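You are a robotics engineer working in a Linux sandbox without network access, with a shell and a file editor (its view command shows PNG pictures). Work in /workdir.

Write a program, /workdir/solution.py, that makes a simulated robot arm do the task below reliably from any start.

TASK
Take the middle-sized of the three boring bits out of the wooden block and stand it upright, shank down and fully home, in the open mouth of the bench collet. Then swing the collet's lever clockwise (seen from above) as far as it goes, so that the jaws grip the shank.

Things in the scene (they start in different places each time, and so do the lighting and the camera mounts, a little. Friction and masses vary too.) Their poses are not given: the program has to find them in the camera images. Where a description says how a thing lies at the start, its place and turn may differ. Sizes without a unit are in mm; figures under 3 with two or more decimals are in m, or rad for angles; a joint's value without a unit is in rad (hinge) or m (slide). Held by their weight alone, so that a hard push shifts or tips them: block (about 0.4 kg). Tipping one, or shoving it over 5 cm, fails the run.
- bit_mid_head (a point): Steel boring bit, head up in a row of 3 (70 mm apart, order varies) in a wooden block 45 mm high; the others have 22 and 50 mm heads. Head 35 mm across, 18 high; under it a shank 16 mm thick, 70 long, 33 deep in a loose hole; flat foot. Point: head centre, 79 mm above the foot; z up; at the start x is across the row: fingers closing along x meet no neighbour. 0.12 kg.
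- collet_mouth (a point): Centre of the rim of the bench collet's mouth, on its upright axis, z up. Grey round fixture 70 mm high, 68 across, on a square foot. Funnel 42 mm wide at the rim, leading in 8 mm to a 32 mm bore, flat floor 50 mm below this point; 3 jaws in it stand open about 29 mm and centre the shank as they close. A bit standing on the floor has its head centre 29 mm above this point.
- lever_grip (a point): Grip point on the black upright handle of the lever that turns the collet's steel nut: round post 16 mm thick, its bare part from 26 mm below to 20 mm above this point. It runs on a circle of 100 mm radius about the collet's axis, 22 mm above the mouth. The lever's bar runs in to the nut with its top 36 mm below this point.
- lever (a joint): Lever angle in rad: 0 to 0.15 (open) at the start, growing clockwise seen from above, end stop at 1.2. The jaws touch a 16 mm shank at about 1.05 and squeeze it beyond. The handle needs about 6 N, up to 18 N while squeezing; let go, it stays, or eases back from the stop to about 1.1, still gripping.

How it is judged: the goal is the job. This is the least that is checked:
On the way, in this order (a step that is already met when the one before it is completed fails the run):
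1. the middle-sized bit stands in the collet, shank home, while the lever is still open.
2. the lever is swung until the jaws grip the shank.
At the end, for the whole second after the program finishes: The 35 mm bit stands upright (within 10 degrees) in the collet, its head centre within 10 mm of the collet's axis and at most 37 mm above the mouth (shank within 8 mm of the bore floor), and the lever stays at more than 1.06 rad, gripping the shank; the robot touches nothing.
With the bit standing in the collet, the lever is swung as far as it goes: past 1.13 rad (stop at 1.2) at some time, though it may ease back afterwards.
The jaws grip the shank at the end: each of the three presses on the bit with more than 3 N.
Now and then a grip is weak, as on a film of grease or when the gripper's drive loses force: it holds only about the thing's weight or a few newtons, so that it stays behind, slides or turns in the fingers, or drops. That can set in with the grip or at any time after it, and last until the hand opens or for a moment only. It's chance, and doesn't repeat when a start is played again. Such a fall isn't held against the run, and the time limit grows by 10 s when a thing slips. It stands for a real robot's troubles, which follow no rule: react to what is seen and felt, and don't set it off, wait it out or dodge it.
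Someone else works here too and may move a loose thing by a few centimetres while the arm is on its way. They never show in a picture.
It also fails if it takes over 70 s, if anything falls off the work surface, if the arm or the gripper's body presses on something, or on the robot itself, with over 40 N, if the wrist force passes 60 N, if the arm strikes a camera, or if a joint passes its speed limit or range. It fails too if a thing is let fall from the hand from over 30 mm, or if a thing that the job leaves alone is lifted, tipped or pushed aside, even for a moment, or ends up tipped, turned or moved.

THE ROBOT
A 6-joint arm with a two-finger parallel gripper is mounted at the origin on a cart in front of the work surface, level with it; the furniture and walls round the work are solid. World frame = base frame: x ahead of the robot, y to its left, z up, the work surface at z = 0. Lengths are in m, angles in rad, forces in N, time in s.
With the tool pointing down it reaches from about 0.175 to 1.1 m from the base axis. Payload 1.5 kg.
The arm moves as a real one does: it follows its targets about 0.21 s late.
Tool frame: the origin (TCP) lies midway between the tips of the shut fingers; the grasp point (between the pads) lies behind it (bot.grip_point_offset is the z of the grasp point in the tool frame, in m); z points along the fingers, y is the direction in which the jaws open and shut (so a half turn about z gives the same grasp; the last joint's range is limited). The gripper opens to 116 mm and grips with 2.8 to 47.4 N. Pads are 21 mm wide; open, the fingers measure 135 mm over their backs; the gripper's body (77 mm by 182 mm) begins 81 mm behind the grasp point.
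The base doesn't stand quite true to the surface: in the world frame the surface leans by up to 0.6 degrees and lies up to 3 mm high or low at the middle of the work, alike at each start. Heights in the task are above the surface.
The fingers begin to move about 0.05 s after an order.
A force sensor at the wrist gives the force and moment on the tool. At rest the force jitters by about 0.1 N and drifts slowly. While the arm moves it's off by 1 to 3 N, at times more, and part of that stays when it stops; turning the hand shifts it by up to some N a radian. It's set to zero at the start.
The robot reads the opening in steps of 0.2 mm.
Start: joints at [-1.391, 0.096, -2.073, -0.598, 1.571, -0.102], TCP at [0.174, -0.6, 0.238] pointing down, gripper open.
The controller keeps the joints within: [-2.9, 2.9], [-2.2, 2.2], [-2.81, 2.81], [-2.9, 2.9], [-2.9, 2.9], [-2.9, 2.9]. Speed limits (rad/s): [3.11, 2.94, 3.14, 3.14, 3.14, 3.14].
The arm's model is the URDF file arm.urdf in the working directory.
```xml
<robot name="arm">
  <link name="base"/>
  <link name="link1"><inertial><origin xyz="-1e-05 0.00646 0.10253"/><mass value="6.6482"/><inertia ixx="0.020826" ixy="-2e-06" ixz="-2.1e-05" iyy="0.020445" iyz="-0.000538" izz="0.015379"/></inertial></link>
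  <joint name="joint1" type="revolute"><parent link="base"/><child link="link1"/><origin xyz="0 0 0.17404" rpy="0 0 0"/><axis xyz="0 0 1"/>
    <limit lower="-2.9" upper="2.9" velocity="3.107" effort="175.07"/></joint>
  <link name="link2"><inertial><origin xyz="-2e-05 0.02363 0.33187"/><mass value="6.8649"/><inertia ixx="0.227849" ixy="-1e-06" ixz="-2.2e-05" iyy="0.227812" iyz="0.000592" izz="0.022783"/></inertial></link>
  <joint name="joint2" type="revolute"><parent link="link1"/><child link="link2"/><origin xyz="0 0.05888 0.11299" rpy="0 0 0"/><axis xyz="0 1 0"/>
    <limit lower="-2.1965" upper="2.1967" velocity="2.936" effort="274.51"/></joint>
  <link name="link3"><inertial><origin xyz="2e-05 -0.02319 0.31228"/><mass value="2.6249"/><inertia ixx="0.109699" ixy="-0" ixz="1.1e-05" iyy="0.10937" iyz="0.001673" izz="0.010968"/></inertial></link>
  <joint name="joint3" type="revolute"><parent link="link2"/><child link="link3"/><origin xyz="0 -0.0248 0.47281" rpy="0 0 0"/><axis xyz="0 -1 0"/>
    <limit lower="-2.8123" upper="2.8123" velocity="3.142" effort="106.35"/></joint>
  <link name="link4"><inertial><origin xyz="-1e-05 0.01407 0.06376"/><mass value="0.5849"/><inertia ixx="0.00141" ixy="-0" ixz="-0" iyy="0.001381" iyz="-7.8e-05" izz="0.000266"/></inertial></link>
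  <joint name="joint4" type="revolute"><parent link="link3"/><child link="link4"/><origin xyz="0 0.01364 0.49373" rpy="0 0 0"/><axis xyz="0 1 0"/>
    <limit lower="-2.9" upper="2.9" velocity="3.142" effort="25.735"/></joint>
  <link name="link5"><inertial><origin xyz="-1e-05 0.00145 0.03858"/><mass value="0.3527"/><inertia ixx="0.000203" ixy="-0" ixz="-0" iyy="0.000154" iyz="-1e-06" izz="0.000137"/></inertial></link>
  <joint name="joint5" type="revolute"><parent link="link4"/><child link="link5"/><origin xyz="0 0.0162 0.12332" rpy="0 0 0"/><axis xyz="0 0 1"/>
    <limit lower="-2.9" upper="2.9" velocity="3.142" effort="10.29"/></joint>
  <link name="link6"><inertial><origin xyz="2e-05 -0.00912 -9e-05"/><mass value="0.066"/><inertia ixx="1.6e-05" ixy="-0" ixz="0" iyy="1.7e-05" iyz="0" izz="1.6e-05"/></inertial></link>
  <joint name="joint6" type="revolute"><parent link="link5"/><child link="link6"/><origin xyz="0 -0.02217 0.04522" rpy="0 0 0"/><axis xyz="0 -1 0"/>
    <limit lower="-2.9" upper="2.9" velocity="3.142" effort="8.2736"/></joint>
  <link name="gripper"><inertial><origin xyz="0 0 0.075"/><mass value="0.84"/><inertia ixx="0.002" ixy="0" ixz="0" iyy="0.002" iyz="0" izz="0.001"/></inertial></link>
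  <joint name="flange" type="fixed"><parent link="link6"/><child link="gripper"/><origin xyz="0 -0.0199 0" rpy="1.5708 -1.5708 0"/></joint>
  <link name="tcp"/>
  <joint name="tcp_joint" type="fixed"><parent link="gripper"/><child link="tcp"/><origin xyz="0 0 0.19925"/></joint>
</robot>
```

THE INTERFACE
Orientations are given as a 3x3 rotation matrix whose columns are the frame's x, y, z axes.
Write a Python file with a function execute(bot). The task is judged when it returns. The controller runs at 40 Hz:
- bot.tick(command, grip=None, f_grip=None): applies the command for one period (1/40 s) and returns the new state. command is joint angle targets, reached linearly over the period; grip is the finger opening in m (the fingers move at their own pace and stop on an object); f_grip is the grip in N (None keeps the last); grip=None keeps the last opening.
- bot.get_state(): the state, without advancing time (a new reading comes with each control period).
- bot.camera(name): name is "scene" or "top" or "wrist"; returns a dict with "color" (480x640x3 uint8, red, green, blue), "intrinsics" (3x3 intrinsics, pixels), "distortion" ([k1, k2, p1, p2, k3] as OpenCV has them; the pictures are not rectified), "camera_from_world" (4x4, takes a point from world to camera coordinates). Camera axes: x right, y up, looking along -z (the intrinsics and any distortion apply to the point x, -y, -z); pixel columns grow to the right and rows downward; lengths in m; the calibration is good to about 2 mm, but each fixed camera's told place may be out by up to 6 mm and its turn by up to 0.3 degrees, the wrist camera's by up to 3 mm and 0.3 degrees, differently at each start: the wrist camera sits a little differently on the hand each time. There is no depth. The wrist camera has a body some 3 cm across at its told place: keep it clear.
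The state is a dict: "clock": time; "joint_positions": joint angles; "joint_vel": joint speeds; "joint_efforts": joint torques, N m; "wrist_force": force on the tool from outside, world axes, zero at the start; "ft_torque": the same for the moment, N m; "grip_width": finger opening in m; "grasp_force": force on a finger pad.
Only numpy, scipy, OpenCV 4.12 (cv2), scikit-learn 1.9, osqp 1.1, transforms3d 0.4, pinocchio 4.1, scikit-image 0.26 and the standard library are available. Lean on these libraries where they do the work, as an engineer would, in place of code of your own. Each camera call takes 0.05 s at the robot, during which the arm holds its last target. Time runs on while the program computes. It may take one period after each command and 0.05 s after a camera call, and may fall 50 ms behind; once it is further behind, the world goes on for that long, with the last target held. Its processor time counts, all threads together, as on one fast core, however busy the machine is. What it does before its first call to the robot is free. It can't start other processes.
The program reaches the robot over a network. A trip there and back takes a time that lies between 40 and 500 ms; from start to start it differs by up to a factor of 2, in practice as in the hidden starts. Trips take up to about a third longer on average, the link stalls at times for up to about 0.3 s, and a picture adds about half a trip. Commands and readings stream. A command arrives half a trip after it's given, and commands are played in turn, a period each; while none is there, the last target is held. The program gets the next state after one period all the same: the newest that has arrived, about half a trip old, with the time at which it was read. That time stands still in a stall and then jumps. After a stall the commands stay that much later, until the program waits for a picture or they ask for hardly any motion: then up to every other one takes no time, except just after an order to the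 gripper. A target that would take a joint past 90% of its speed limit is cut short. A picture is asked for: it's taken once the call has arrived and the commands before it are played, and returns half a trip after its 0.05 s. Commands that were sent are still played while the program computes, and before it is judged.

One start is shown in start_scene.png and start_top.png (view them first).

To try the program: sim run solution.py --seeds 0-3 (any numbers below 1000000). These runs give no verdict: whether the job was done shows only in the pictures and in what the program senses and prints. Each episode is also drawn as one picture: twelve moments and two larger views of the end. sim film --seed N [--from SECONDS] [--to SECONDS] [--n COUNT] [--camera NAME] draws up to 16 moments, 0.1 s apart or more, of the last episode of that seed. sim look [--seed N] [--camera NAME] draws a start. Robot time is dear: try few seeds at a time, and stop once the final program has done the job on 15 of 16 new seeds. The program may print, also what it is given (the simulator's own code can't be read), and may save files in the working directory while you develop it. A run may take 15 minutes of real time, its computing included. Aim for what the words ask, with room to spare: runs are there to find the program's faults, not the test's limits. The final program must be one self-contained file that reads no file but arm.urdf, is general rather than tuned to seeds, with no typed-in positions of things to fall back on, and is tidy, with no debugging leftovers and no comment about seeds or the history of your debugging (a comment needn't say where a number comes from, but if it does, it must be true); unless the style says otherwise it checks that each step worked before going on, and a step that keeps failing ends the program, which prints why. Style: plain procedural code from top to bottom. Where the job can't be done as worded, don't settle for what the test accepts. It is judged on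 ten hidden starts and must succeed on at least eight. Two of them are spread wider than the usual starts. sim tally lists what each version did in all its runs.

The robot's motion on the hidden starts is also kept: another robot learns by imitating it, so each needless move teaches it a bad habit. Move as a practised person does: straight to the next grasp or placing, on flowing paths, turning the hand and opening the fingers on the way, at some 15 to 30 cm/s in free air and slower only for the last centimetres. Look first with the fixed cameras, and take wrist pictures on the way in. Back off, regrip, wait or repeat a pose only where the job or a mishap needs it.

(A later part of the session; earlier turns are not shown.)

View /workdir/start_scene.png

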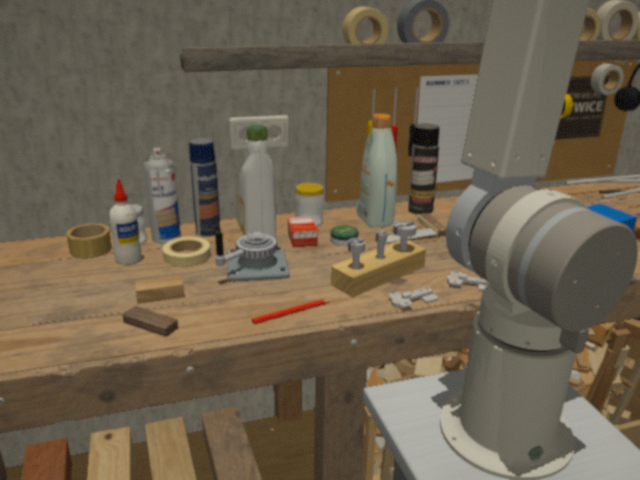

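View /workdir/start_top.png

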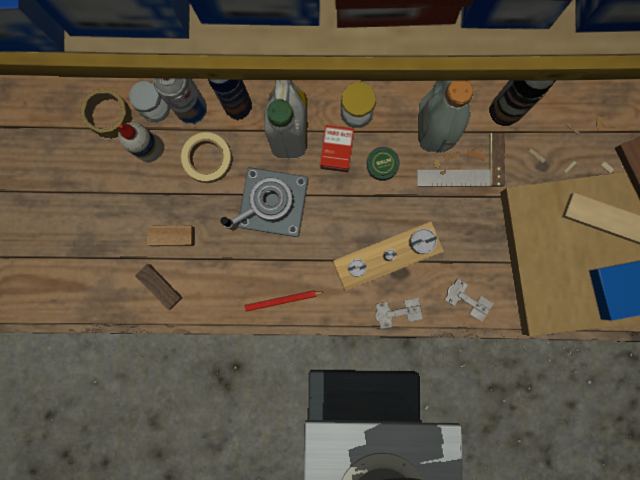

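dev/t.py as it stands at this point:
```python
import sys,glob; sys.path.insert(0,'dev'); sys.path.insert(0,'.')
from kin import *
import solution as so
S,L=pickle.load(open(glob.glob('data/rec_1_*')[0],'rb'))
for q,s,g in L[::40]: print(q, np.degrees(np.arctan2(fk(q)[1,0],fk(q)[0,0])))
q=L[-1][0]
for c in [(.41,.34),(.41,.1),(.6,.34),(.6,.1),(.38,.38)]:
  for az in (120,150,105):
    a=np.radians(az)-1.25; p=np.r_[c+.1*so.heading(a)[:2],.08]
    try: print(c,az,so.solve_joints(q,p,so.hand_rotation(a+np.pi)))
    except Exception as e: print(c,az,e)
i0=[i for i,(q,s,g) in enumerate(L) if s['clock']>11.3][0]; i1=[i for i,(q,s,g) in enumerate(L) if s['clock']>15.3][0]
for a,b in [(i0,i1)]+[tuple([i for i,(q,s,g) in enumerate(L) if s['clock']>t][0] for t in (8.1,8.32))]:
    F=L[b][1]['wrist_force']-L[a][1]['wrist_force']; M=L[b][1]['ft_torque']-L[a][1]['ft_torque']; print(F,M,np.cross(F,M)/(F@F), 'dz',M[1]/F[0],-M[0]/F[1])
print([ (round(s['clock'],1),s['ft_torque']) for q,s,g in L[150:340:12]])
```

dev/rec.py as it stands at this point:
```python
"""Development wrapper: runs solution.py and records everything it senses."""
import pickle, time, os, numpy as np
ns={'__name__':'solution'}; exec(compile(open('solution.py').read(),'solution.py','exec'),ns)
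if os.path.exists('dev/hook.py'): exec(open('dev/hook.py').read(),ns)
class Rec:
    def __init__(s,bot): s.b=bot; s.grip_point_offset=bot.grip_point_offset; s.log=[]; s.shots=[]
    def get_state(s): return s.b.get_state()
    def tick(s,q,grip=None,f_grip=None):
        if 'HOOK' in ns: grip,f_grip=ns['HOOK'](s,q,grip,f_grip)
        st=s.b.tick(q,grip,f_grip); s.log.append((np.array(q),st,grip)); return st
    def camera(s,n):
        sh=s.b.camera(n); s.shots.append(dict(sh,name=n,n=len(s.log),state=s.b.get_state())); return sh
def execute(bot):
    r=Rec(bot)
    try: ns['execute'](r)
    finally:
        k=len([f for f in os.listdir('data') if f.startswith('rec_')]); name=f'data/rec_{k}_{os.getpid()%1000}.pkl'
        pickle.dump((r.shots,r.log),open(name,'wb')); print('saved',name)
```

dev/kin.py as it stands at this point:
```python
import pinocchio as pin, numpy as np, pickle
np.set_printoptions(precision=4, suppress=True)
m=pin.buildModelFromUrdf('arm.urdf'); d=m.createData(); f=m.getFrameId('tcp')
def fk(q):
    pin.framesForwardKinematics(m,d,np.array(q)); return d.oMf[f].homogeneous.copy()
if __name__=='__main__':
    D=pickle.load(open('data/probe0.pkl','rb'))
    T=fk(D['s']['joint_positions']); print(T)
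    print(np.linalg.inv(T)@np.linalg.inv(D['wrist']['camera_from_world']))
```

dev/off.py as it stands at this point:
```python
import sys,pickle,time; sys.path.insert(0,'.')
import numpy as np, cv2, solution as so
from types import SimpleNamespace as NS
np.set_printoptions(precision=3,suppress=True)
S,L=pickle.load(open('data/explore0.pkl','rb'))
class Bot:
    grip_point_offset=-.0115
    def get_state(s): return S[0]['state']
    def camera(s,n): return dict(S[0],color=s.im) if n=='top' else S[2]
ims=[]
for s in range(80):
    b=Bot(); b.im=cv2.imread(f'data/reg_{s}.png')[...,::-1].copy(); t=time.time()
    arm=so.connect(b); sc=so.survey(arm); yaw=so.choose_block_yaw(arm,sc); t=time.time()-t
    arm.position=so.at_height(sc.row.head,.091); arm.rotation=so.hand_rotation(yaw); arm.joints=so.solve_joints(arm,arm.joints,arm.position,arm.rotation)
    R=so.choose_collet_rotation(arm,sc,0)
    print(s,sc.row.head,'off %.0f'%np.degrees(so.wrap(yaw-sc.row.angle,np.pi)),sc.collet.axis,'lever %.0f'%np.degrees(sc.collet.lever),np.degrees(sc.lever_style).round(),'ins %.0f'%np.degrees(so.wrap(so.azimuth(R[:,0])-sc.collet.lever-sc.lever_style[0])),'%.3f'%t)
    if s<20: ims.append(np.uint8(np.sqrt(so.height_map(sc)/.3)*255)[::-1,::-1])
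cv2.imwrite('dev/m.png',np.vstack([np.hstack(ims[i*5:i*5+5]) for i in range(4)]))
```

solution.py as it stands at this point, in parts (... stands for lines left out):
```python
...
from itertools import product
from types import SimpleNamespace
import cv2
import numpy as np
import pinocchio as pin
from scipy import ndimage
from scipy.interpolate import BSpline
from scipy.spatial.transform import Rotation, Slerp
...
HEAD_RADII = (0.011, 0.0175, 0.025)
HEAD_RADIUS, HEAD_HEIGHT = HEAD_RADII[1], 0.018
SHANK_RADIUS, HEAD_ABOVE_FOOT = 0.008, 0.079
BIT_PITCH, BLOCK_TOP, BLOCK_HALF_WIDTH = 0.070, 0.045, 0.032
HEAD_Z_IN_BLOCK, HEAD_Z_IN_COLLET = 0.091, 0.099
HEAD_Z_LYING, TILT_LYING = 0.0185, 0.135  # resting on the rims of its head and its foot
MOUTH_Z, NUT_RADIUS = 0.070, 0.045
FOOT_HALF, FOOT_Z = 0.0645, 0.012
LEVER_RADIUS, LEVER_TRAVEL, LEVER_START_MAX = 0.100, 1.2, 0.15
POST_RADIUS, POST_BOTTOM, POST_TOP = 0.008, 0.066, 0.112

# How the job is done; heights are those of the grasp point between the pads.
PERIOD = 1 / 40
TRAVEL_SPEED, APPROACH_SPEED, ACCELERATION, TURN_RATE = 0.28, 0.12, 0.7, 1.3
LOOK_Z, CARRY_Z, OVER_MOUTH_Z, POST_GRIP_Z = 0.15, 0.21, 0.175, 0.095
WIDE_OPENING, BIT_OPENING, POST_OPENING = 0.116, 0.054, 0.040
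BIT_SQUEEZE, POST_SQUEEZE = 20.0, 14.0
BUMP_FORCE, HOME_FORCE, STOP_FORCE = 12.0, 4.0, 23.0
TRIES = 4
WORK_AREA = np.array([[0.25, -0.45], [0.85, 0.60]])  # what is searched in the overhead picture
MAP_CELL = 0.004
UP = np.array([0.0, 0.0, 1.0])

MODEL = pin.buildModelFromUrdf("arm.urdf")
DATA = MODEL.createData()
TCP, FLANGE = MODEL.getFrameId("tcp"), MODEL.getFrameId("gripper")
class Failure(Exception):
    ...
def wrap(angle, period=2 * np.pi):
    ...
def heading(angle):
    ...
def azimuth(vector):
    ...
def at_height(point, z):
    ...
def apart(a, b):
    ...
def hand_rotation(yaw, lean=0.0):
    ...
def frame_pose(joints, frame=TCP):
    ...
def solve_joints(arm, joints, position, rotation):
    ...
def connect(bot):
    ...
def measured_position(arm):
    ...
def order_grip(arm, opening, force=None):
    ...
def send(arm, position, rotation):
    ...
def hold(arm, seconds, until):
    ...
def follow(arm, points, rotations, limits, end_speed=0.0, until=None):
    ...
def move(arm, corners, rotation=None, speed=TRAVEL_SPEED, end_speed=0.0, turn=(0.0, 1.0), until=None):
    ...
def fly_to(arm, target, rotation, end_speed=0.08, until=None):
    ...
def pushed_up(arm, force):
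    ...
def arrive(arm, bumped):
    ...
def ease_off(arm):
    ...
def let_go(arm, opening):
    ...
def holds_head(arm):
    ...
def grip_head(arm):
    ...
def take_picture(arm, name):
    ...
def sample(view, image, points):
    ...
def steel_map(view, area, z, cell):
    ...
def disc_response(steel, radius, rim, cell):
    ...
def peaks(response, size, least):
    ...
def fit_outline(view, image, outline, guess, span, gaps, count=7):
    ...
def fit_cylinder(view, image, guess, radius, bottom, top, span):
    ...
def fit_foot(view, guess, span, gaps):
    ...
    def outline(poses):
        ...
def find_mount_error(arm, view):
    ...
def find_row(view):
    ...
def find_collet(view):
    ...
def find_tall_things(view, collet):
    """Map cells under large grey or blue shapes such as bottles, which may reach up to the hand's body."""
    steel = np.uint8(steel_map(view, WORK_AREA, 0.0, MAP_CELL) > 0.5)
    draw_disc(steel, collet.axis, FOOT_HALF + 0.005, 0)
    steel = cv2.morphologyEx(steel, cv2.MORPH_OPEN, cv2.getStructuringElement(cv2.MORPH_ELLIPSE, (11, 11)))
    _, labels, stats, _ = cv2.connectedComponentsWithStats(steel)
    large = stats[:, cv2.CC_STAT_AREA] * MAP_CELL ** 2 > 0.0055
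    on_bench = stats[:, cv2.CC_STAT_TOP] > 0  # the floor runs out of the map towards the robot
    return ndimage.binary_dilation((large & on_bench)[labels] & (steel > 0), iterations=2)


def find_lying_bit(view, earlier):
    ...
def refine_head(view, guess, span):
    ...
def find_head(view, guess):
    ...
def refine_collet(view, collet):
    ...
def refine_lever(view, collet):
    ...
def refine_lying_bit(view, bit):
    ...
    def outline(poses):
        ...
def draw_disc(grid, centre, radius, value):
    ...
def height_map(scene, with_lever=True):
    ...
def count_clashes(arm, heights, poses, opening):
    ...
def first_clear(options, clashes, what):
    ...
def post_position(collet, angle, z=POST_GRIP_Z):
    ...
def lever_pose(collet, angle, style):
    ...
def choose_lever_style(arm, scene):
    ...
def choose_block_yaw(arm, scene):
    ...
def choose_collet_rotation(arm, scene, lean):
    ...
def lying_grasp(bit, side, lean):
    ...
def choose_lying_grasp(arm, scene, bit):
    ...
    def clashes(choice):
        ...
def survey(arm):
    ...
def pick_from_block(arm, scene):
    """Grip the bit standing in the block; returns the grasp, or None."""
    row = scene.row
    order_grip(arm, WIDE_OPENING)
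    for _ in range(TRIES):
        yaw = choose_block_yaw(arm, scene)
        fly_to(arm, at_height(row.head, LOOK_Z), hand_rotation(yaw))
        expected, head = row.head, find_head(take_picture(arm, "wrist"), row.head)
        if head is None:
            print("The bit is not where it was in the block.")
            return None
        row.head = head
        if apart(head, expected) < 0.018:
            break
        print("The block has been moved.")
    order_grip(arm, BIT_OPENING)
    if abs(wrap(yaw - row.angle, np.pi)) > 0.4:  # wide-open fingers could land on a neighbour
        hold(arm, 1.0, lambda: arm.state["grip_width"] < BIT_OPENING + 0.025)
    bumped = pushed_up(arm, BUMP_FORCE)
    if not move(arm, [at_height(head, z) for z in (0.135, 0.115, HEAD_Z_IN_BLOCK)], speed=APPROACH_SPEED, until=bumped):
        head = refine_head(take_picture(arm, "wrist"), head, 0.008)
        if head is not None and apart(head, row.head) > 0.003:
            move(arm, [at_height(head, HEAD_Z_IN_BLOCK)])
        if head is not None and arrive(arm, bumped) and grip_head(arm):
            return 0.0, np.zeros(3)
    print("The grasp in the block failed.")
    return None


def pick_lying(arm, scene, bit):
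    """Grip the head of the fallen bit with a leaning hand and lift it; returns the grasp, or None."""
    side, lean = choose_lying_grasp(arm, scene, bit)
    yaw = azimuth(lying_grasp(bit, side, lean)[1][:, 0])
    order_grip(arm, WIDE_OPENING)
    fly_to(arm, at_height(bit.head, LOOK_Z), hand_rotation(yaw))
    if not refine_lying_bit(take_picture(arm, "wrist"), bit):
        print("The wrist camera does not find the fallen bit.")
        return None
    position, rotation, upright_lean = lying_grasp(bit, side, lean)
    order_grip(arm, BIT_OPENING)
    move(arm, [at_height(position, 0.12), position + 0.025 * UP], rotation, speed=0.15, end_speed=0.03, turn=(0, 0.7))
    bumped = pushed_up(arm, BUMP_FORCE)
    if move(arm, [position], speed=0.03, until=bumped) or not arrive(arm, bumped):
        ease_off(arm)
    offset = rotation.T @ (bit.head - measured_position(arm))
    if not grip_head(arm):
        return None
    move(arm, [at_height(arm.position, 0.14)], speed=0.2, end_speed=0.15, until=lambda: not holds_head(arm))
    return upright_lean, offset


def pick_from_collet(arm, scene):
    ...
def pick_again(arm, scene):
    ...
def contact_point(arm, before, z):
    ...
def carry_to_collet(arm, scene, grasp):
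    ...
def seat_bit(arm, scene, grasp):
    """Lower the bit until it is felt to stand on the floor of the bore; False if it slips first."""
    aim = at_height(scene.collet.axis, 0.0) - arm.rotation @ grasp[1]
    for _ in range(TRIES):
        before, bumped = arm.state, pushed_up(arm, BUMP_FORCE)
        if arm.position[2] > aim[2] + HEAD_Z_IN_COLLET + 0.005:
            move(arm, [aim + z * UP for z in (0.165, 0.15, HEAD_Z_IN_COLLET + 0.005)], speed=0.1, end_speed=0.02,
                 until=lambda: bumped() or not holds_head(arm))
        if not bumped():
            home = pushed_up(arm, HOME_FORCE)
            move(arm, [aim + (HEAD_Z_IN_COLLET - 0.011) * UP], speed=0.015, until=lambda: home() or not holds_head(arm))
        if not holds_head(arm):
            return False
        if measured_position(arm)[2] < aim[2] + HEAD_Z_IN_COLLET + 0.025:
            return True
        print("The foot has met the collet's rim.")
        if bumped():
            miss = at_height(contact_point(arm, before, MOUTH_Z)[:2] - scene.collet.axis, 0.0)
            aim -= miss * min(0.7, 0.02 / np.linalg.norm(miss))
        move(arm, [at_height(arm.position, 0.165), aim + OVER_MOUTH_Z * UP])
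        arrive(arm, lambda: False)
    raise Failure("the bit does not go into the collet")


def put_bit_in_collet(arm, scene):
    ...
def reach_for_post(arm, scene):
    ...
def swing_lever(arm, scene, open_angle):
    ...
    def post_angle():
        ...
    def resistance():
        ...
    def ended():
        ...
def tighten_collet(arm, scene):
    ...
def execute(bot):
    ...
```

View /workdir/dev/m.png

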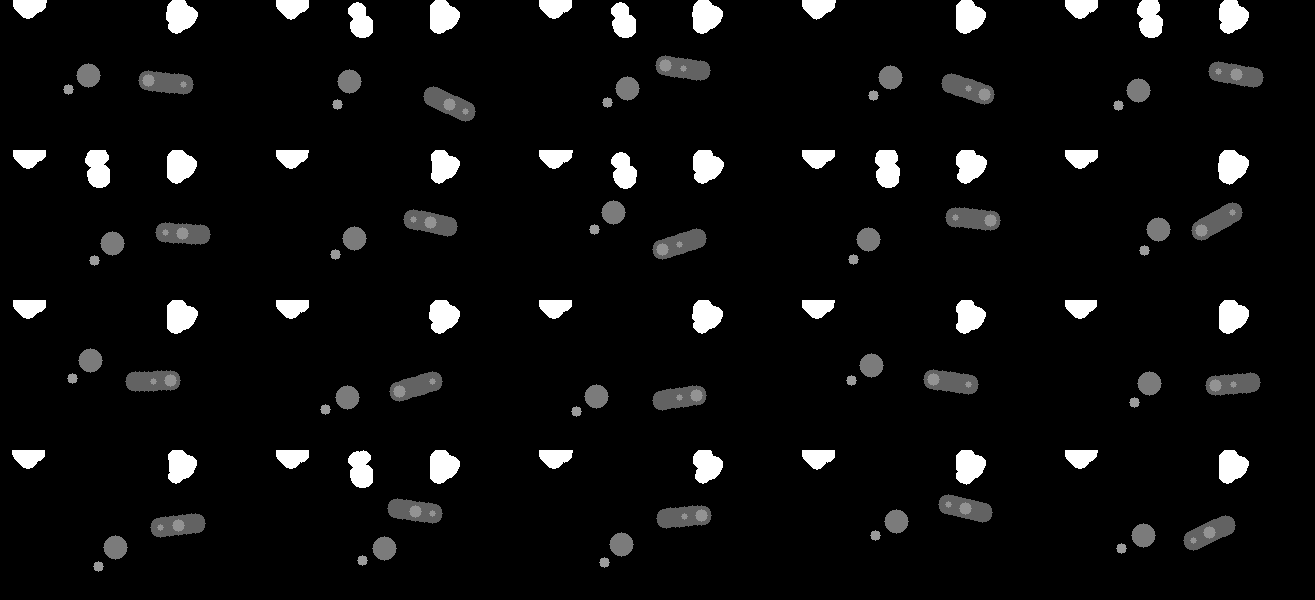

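```bash
cd /workdir; cat > dev/t.py <<'E'
import sys,pickle; sys.path.insert(0,'.')
import numpy as np, cv2, solution as so
S,L=pickle.load(open('data/explore0.pkl','rb')); st=np.load('data/stats.npy')
class Bot:
    grip_point_offset=-.0115
    def get_state(s): return S[0]['state']
    def camera(s,n): return dict(S[0],color=s.im) if n=='top' else S[2]
ims=[];d=[];cr=[]
for s in range(80):
    b=Bot(); b.im=cv2.imread(f'data/reg_{s}.png')[...,::-1].copy(); arm=so.connect(b); v=so.take_picture(arm,'top'); c=so.find_collet(v)
    d.append(c.lever-st[s,3])
    if s<12: ims.append(np.uint8(so.steel_map(v,so.WORK_AREA,0,.002)*255)[::-1,::-1])
print(np.round(d,2))
cv2.imwrite('dev/m.png',np.vstack([np.hstack(ims[i*3:i*3+3]) for i in range(4)]))
E
python3 dev/t.py
```

View /workdir/dev/m.png

```text
[ 0.02  0.02  0.01  0.01  0.01  0.11  0.    0.01  0.01  0.02  0.01  0.02
  0.02 -0.    0.01  0.02  0.03  0.01  0.01  0.02  0.03  0.    0.01  0.02
  0.01  0.02  0.02  0.01  0.02  0.02  0.07  0.01 -0.01  0.01  0.01  0.02
  0.02  0.    0.02  0.    0.04  0.01  0.01  0.   -0.03  0.02  0.01  0.01
  0.01  0.08  0.02  0.02 -0.02  0.02  0.01  0.02  0.02  0.01  0.04  0.02
  0.02  0.01  0.02  0.02  0.    0.03  0.    0.    0.02  0.02  0.03  0.03
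  0.09  0.01  0.02  0.01  0.02  0.03  0.01  0.02]
```

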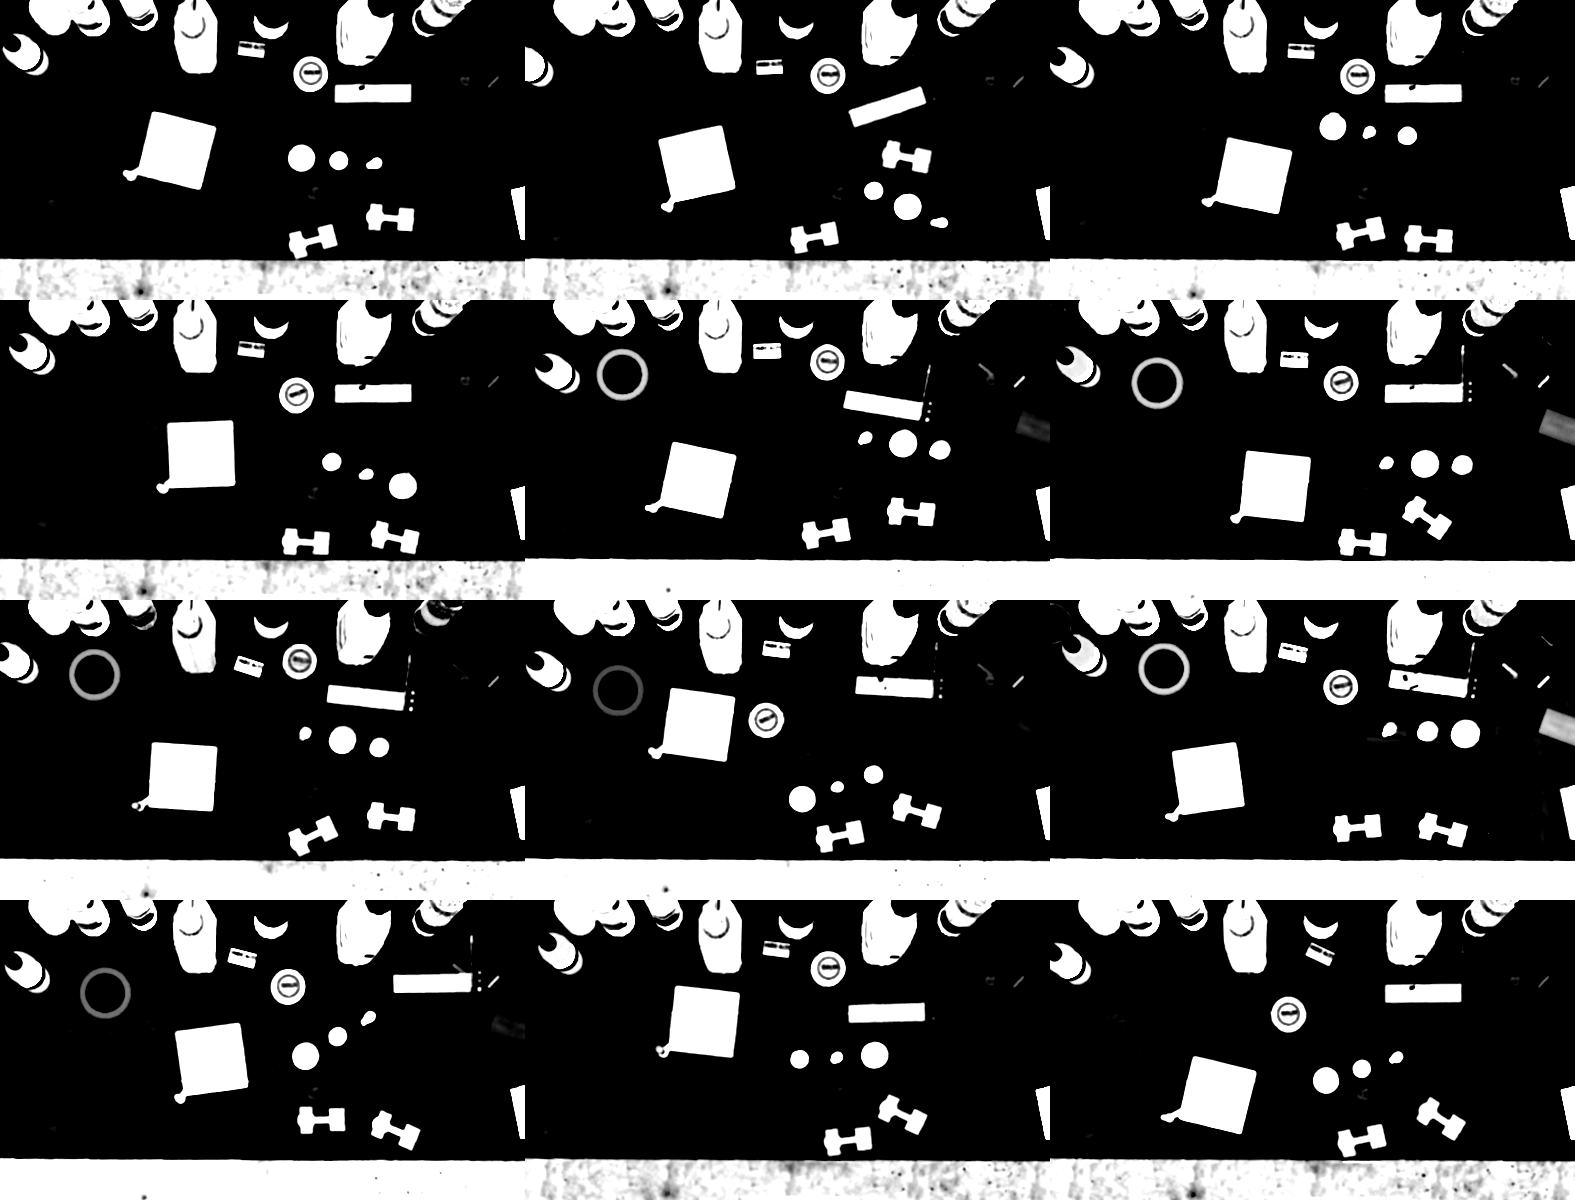

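```bash
cd /workdir; python3 - <<'E'
s=open('solution.py').read()
s=s.replace('''    steel = cv2.morphologyEx(steel, cv2.MORPH_OPEN''','''    steel = cv2.morphologyEx(steel, cv2.MORPH_CLOSE, np.ones((3, 3)))
    steel = cv2.morphologyEx(steel, cv2.MORPH_OPEN''')
open('solution.py','w').write(s)
E
sed -i 's/    if s<20: ims/    assert sc.tall[int((.74-.25)\/.004),int((.2+.45)\/.004)] and sc.tall[int((.76-.25)\/.004),int((-.1+.45)\/.004)], s\n    if s<20: ims/' dev/off.py
python3 dev/off.py | grep -v 'off 0 .*\[180.   0.\] ins -\?0 '; sim run dev/rec.py --seeds 2,10,68
```

```text
11 [ 0.502 -0.013] off 0 [0.458 0.264] lever 119 [192.   0.] ins 0 0.063
12 [0.448 0.055] off 0 [0.461 0.317] lever 126 [192.   0.] ins 0 0.065
18 [ 0.598 -0.175] off 0 [0.561 0.17 ] lever 124 [168.  15.] ins 0 0.058
21 [0.448 0.008] off 0 [0.478 0.271] lever 121 [192.   0.] ins 0 0.056
28 [ 0.557 -0.037] off 0 [0.445 0.297] lever 122 [192.   0.] ins 0 0.061
38 [ 0.617 -0.093] off 15 [0.531 0.22 ] lever 148 [180.   0.] ins 0 0.056
seed 2: ran (14.33 s, 0.06 s of it while the program computed)
  peaks (forces smoothed over 0.04 s; joint_speed as a share of its limit): {'wrist_N': 38.83, 'joint_speed': 0.38}
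  printed:
    The bit stands home in the collet at 7.9 s.
    The lever was swung by 1.14 rad, against 25 N at the end.
    Done: let go, the lever rests 0.08 rad short of its stop.
    saved data/rec_3_578.pkl
seed 10: ran (14.52 s, 0.05 s of it while the program computed)
  peaks (forces smoothed over 0.04 s; joint_speed as a share of its limit): {'wrist_N': 36.37, 'joint_speed': 0.39}
  printed:
    The bit stands home in the collet at 8.0 s.
    The lever was swung by 1.18 rad, against 25 N at the end.
    Done: let go, the lever rests 0.08 rad short of its stop.
    saved data/rec_2_579.pkl
seed 68: ran (15.47 s, 0.06 s of it while the program computed)
  peaks (forces smoothed over 0.04 s; joint_speed as a share of its limit): {'wrist_N': 37.81, 'joint_speed': 0.38}
  printed:
    The bit stands home in the collet at 9.3 s.
    The lever was swung by 1.05 rad, against 24 N at the end.
    Done: let go, the lever rests 0.08 rad short of its stop.
    saved data/rec_4_580.pkl
seed 2 drawn, picture: /workdir/pics/film_7_2.png
seed 10 drawn, picture: /workdir/pics/film_7_10.png
seed 68 drawn, picture: /workdir/pics/film_7_68.png
3 run
Traceback (most recent call last):
  File "/workdir/dev/off.py", line 17, in <module>
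    assert sc.tall[int((.74-.25)/.004),int((.2+.45)/.004)] and sc.tall[int((.76-.25)/.004),int((-.1+.45)/.004)], s
           ^^^^^^^^^^^^^^^^^^^^^^^^^^^^^^^^^^^^^^^^^^^^^^^^^^^^^^^^^^^^^^^^^^^^^^^^^^^^^^^^^^^^^^^^^^^^^^^^^^^^
AssertionError: 41
```

View /workdir/pics/film_7_68.png

View /workdir/pics/film_7_10.png

```bash
cd /workdir; sed -i 's/if s<12: ims/if s in (41,42,43,44,45,46): ims/; s/for i in range(4)/for i in range(2)/' dev/t.py; python3 dev/t.py >/dev/null; cp dev/m.png dev/m2.png
cat > dev/prof.py <<'E'
import sys,glob; sys.path.insert(0,'dev')
from kin import *
import cv2
out=[]
for k in sys.argv[1:]:
    S,L=pickle.load(open(glob.glob(f'data/rec_{k}_*')[0],'rb'))
    t=np.array([s['clock'] for q,s,g in L]); P=np.array([fk(s['joint_positions'])[:3,3] for q,s,g in L])
    V=np.array([np.linalg.norm(pin.computeFrameJacobian(m,d,s['joint_positions'],f,pin.LOCAL_WORLD_ALIGNED)[:3]@s['joint_vel']) for q,s,g in L])
    F=np.array([np.linalg.norm(s['wrist_force']) for q,s,g in L]); W=np.array([s['grip_width'] for q,s,g in L])
    im=np.full((400,1700,3),255,np.uint8); sx=1650/t[-1]
    for i in range(int(t[-1])+1): cv2.line(im,(int(i*sx),0),(int(i*sx),400),(220,220,220)); cv2.putText(im,str(i),(int(i*sx),12),0,.45,(0,0,0))
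    for y in (90,190,290,390): cv2.line(im,(0,y),(1700,y),(220,220,220))
    for y,c in [(V*1000,(255,0,0)),(P[:,2]*1000,(0,150,0)),(F*10,(0,0,255)),(W*1000,(0,0,0))]: cv2.polylines(im,[np.c_[t*sx,390-y].astype(np.int32)],False,c,2)
    out.append(im)
cv2.imwrite('dev/m.png',np.vstack(out))
E
python3 dev/prof.py 3 2 4
```

View /workdir/dev/m.png

View /workdir/dev/m2.png

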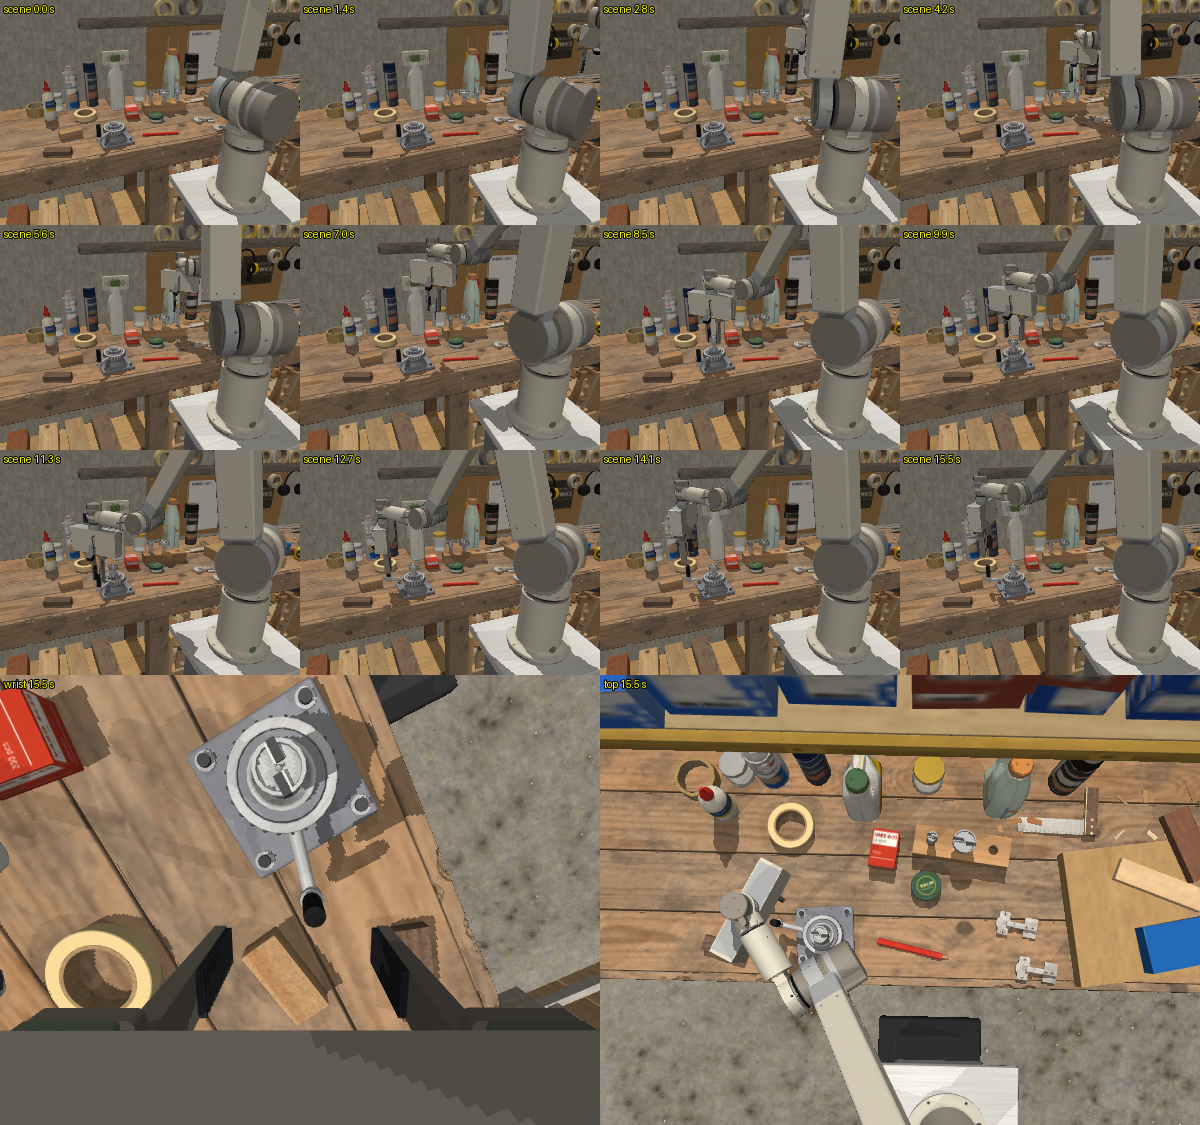

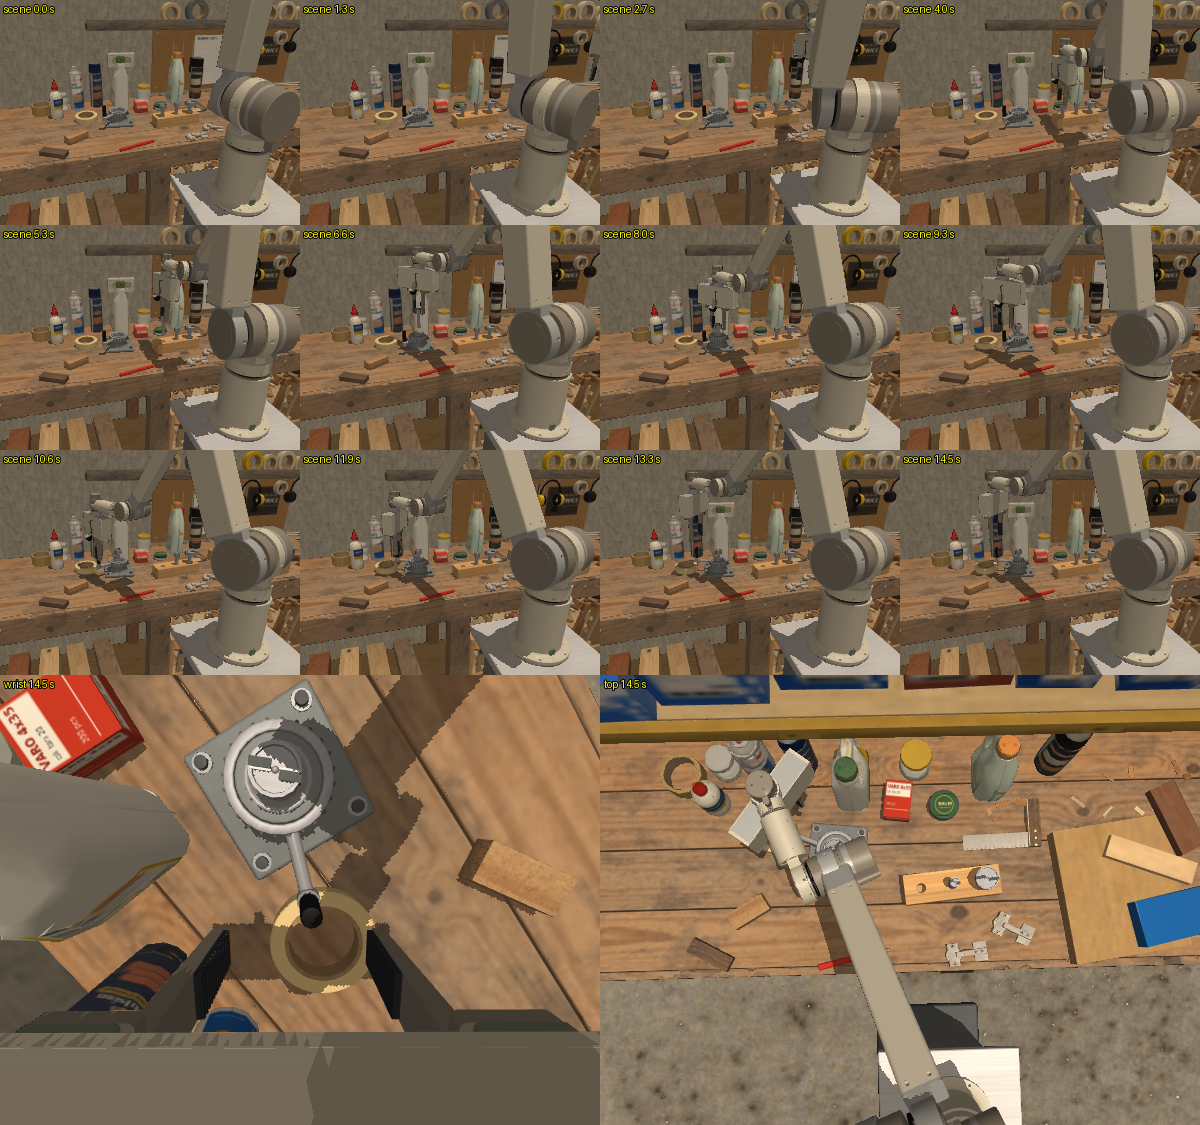

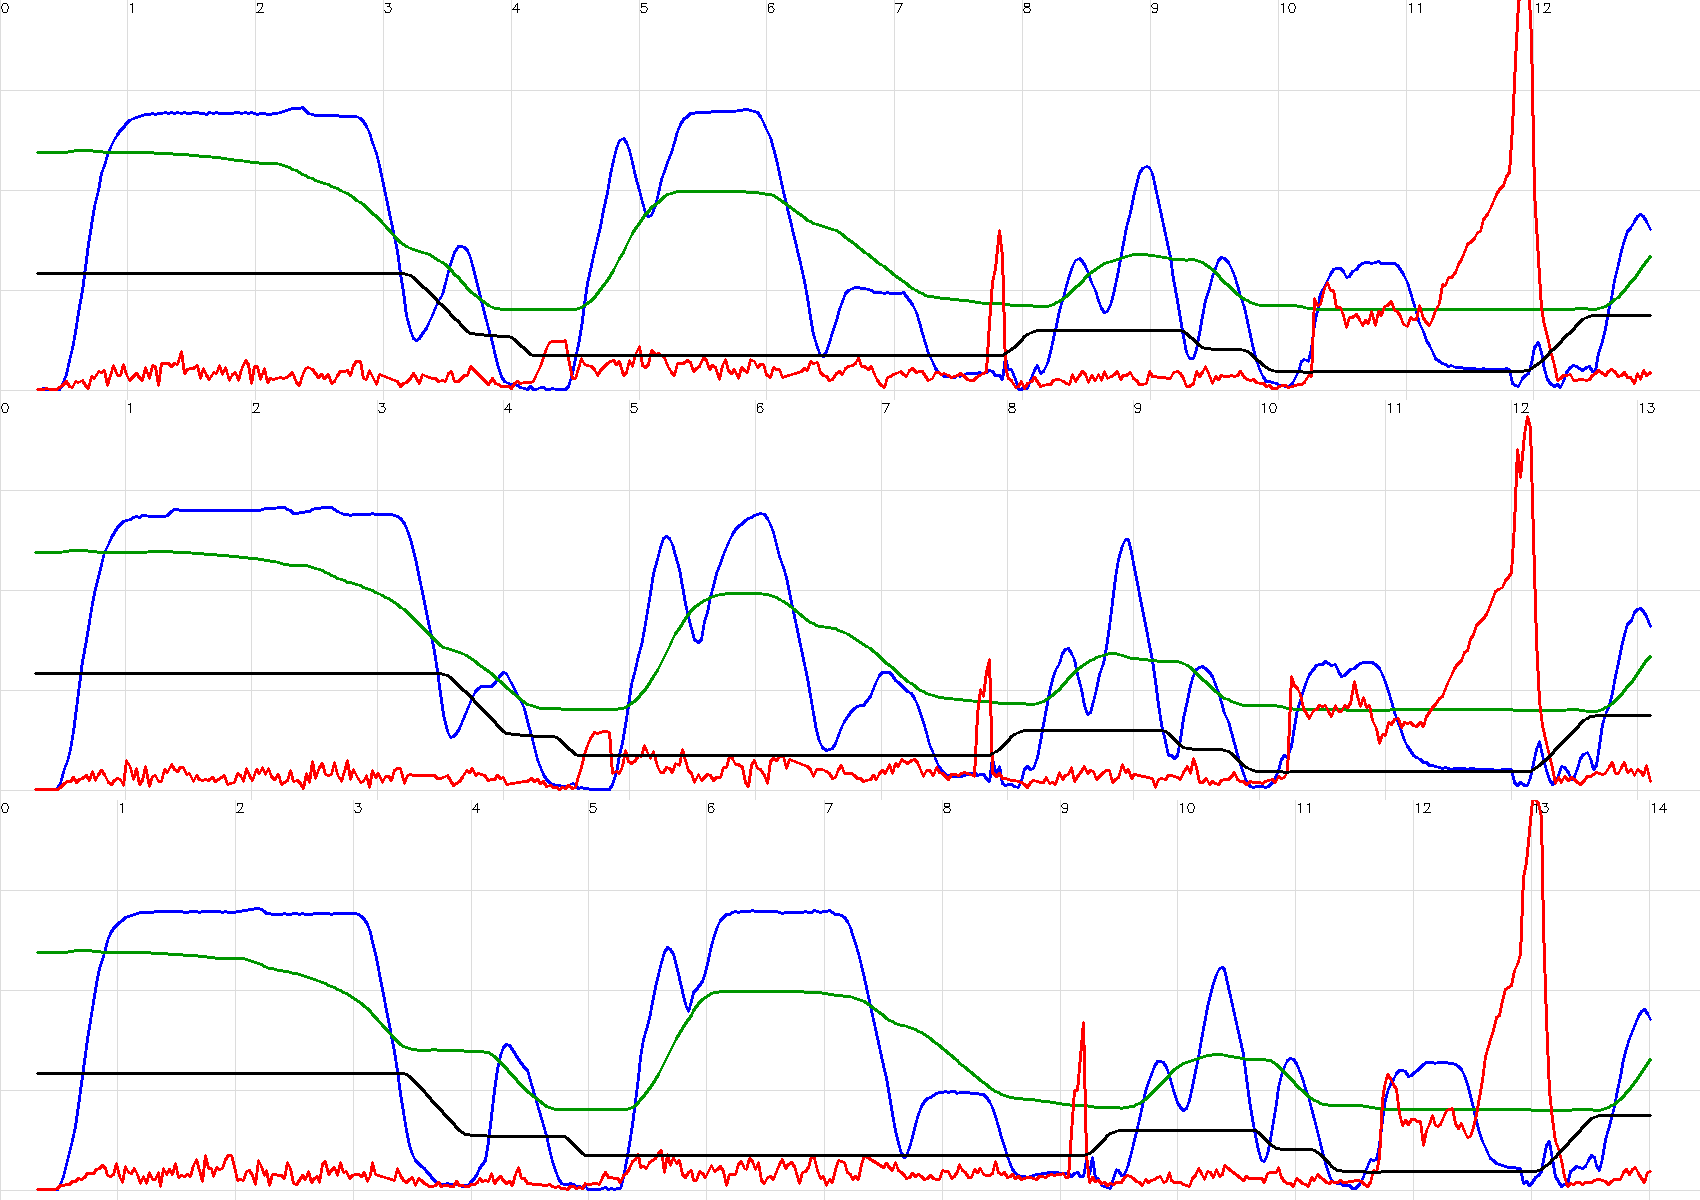

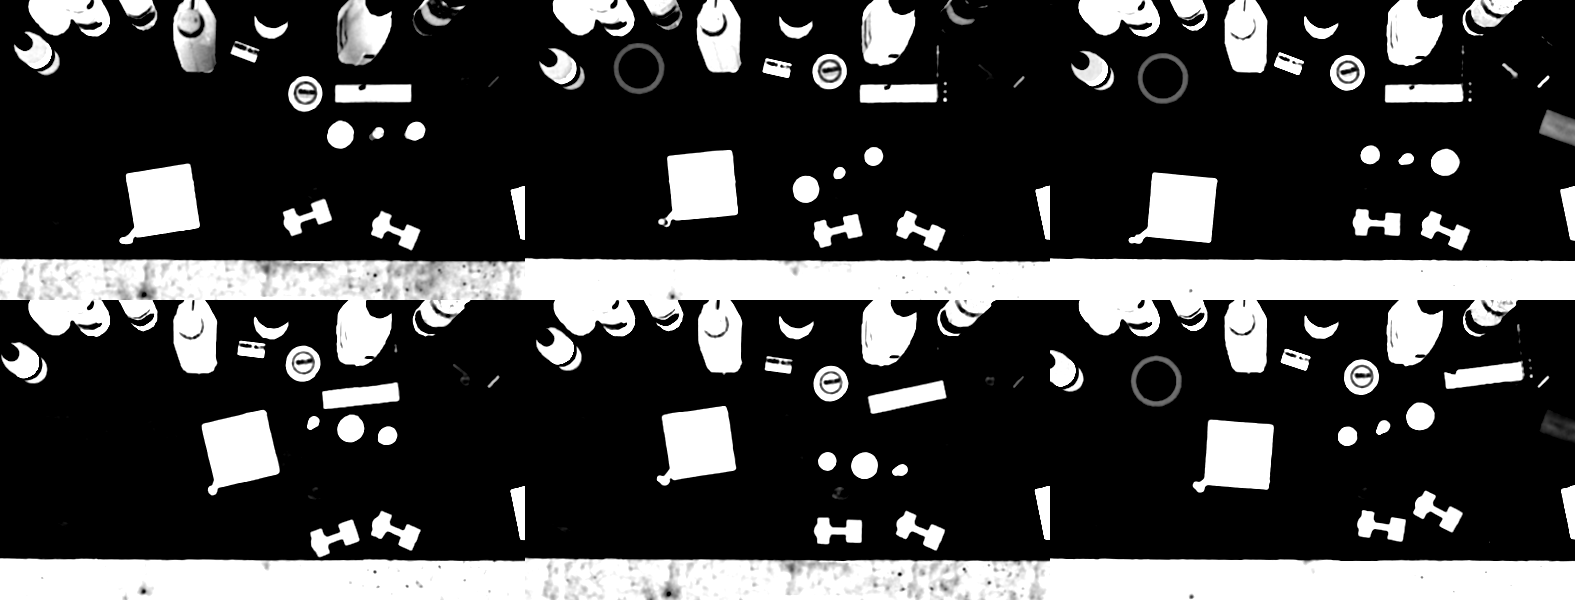

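```bash
cd /workdir; python3 - <<'E'
s=open('solution.py').read()
s=s.replace("0.0, MAP_CELL) > 0.5)","0.0, MAP_CELL) > 0.25)")
s=s.replace("POST_SQUEEZE = 20.0, 14.0","POST_SQUEEZE = 20.0, 12.5").replace("12.0, 4.0, 23.0","12.0, 4.0, 21.5")
s=s.replace('''    order_grip(arm, WIDE_OPENING)
    for _ in range(TRIES):
        yaw = choose_block_yaw(arm, scene)
''','''    for _ in range(TRIES):
        yaw = choose_block_yaw(arm, scene)
        across = abs(wrap(yaw - row.angle, np.pi)) < 0.4
        order_grip(arm, WIDE_OPENING if across else 0.075)  # wide open, the fingers hide the least
''')
s=s.replace('''    if abs(wrap(yaw - row.angle, np.pi)) > 0.4:  # wide-open fingers could land on a neighbour
        hold(arm, 1.0, lambda: arm.state["grip_width"] < BIT_OPENING + 0.025)
''','')
open('solution.py','w').write(s)
E
python3 dev/off.py | grep -v 'off 0 .*\[180.   0.\] ins -\?0 '
cat > dev/hook_drop.py <<'E'
_h=dict(p0=None,n=None)
def HOOK(rec,q,grip,f):
    if rec.log:
        s=rec.log[-1][1]; p=frame_pose(q)[:3,3]
        if _h['p0'] is None and s['grasp_force']>10: _h['p0']=p
        if _h['p0'] is not None and _h['n'] is None and WHEN(p-_h['p0']): _h['n']=0; print('HOOK drop',s['clock']); return 0.037,f
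        if _h['n'] is not None:
            _h['n']+=1
            if _h['n']==9 and grip is None: return 0.0,f
    return grip,f
E
(cat dev/hook_drop.py; echo "WHEN=lambda d: d[2]>0.01") > dev/hook.py; sim run dev/rec.py --seeds 3
(cat dev/hook_drop.py; echo "WHEN=lambda d: d[1]>0.13") > dev/hook.py; sim run dev/rec.py --seeds 0,12
```

```text
11 [ 0.502 -0.013] off 0 [0.458 0.264] lever 119 [192.   0.] ins 0 0.055
12 [0.448 0.055] off 0 [0.461 0.317] lever 126 [192.   0.] ins 0 0.054
18 [ 0.598 -0.175] off 0 [0.561 0.17 ] lever 124 [168.  15.] ins 0 0.058
21 [0.448 0.008] off 0 [0.478 0.271] lever 121 [192.   0.] ins 0 0.052
28 [ 0.557 -0.037] off 0 [0.445 0.297] lever 122 [192.   0.] ins 0 0.054
38 [ 0.617 -0.093] off 15 [0.531 0.22 ] lever 148 [180.   0.] ins 0 0.052
43 [ 0.53  -0.028] off 0 [0.433 0.334] lever 131 [192.   0.] ins 0 0.057
55 [ 0.63  -0.057] off 15 [0.524 0.329] lever 130 [180.   0.] ins 0 0.050
59 [0.562 0.04 ] off 0 [0.479 0.317] lever 126 [192.   0.] ins 0 0.054
63 [ 0.585 -0.005] off 0 [0.427 0.251] lever 120 [192.   0.] ins -0 0.053
68 [ 0.637 -0.088] off 45 [0.439 0.282] lever 136 [180.   0.] ins 0 0.051
seed 3: ran (16.99 s, 0.06 s of it while the program computed)
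  peaks (forces smoothed over 0.04 s; joint_speed as a share of its limit): {'wrist_N': 33.1, 'joint_speed': 0.4}
  printed:
    HOOK drop 4.4333
    The bit has slipped from the fingers at 4.9 s.
    The bit stands home in the collet at 10.8 s.
    The lever was swung by 1.09 rad, against 24 N at the end.
    Done: let go, the lever rests 0.08 rad short of its stop.
    saved data/rec_5_701.pkl
seed 3 drawn, picture: /workdir/pics/film_8_3.png
1 run
seed 0: ran (25.01 s, 0.39 s of it while the program computed)
  peaks (forces smoothed over 0.04 s; joint_speed as a share of its limit): {'wrist_N': 34.39, 'joint_speed': 0.39}
  printed:
    HOOK drop 5.4583
    The bit has slipped from the fingers at 5.9 s.
    The bit lies on the bench at [0.544 0.15 ].
    The bit stands home in the collet at 18.1 s.
    The lever was swung by 1.10 rad, against 22 N at the end.
    Done: let go, the lever rests 0.07 rad short of its stop.
    saved data/rec_6_723.pkl
seed 12: ran (34.2 s, 1.02 s of it while the program computed)
  peaks (forces smoothed over 0.04 s; joint_speed as a share of its limit): {'wrist_N': 47.86, 'joint_speed': 0.32}
  printed:
    HOOK drop 5.825
    The bit has slipped from the fingers at 6.3 s.
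    The bit lies on the bench at [0.451 0.255].
    The fingers got no firm grip on the head.
    The bit lies on the bench at [0.451 0.255].
    The fingers got no firm grip on the head.
    The bit lies on the bench at [0.451 0.255].
    The fingers got no firm grip on the head.
    Stopped: the bit could not be brought to the collet.
    saved data/rec_7_724.pkl
seed 0 drawn, picture: /workdir/pics/film_10_0.png
seed 12 drawn, picture: /workdir/pics/film_10_12.png
2 run
```

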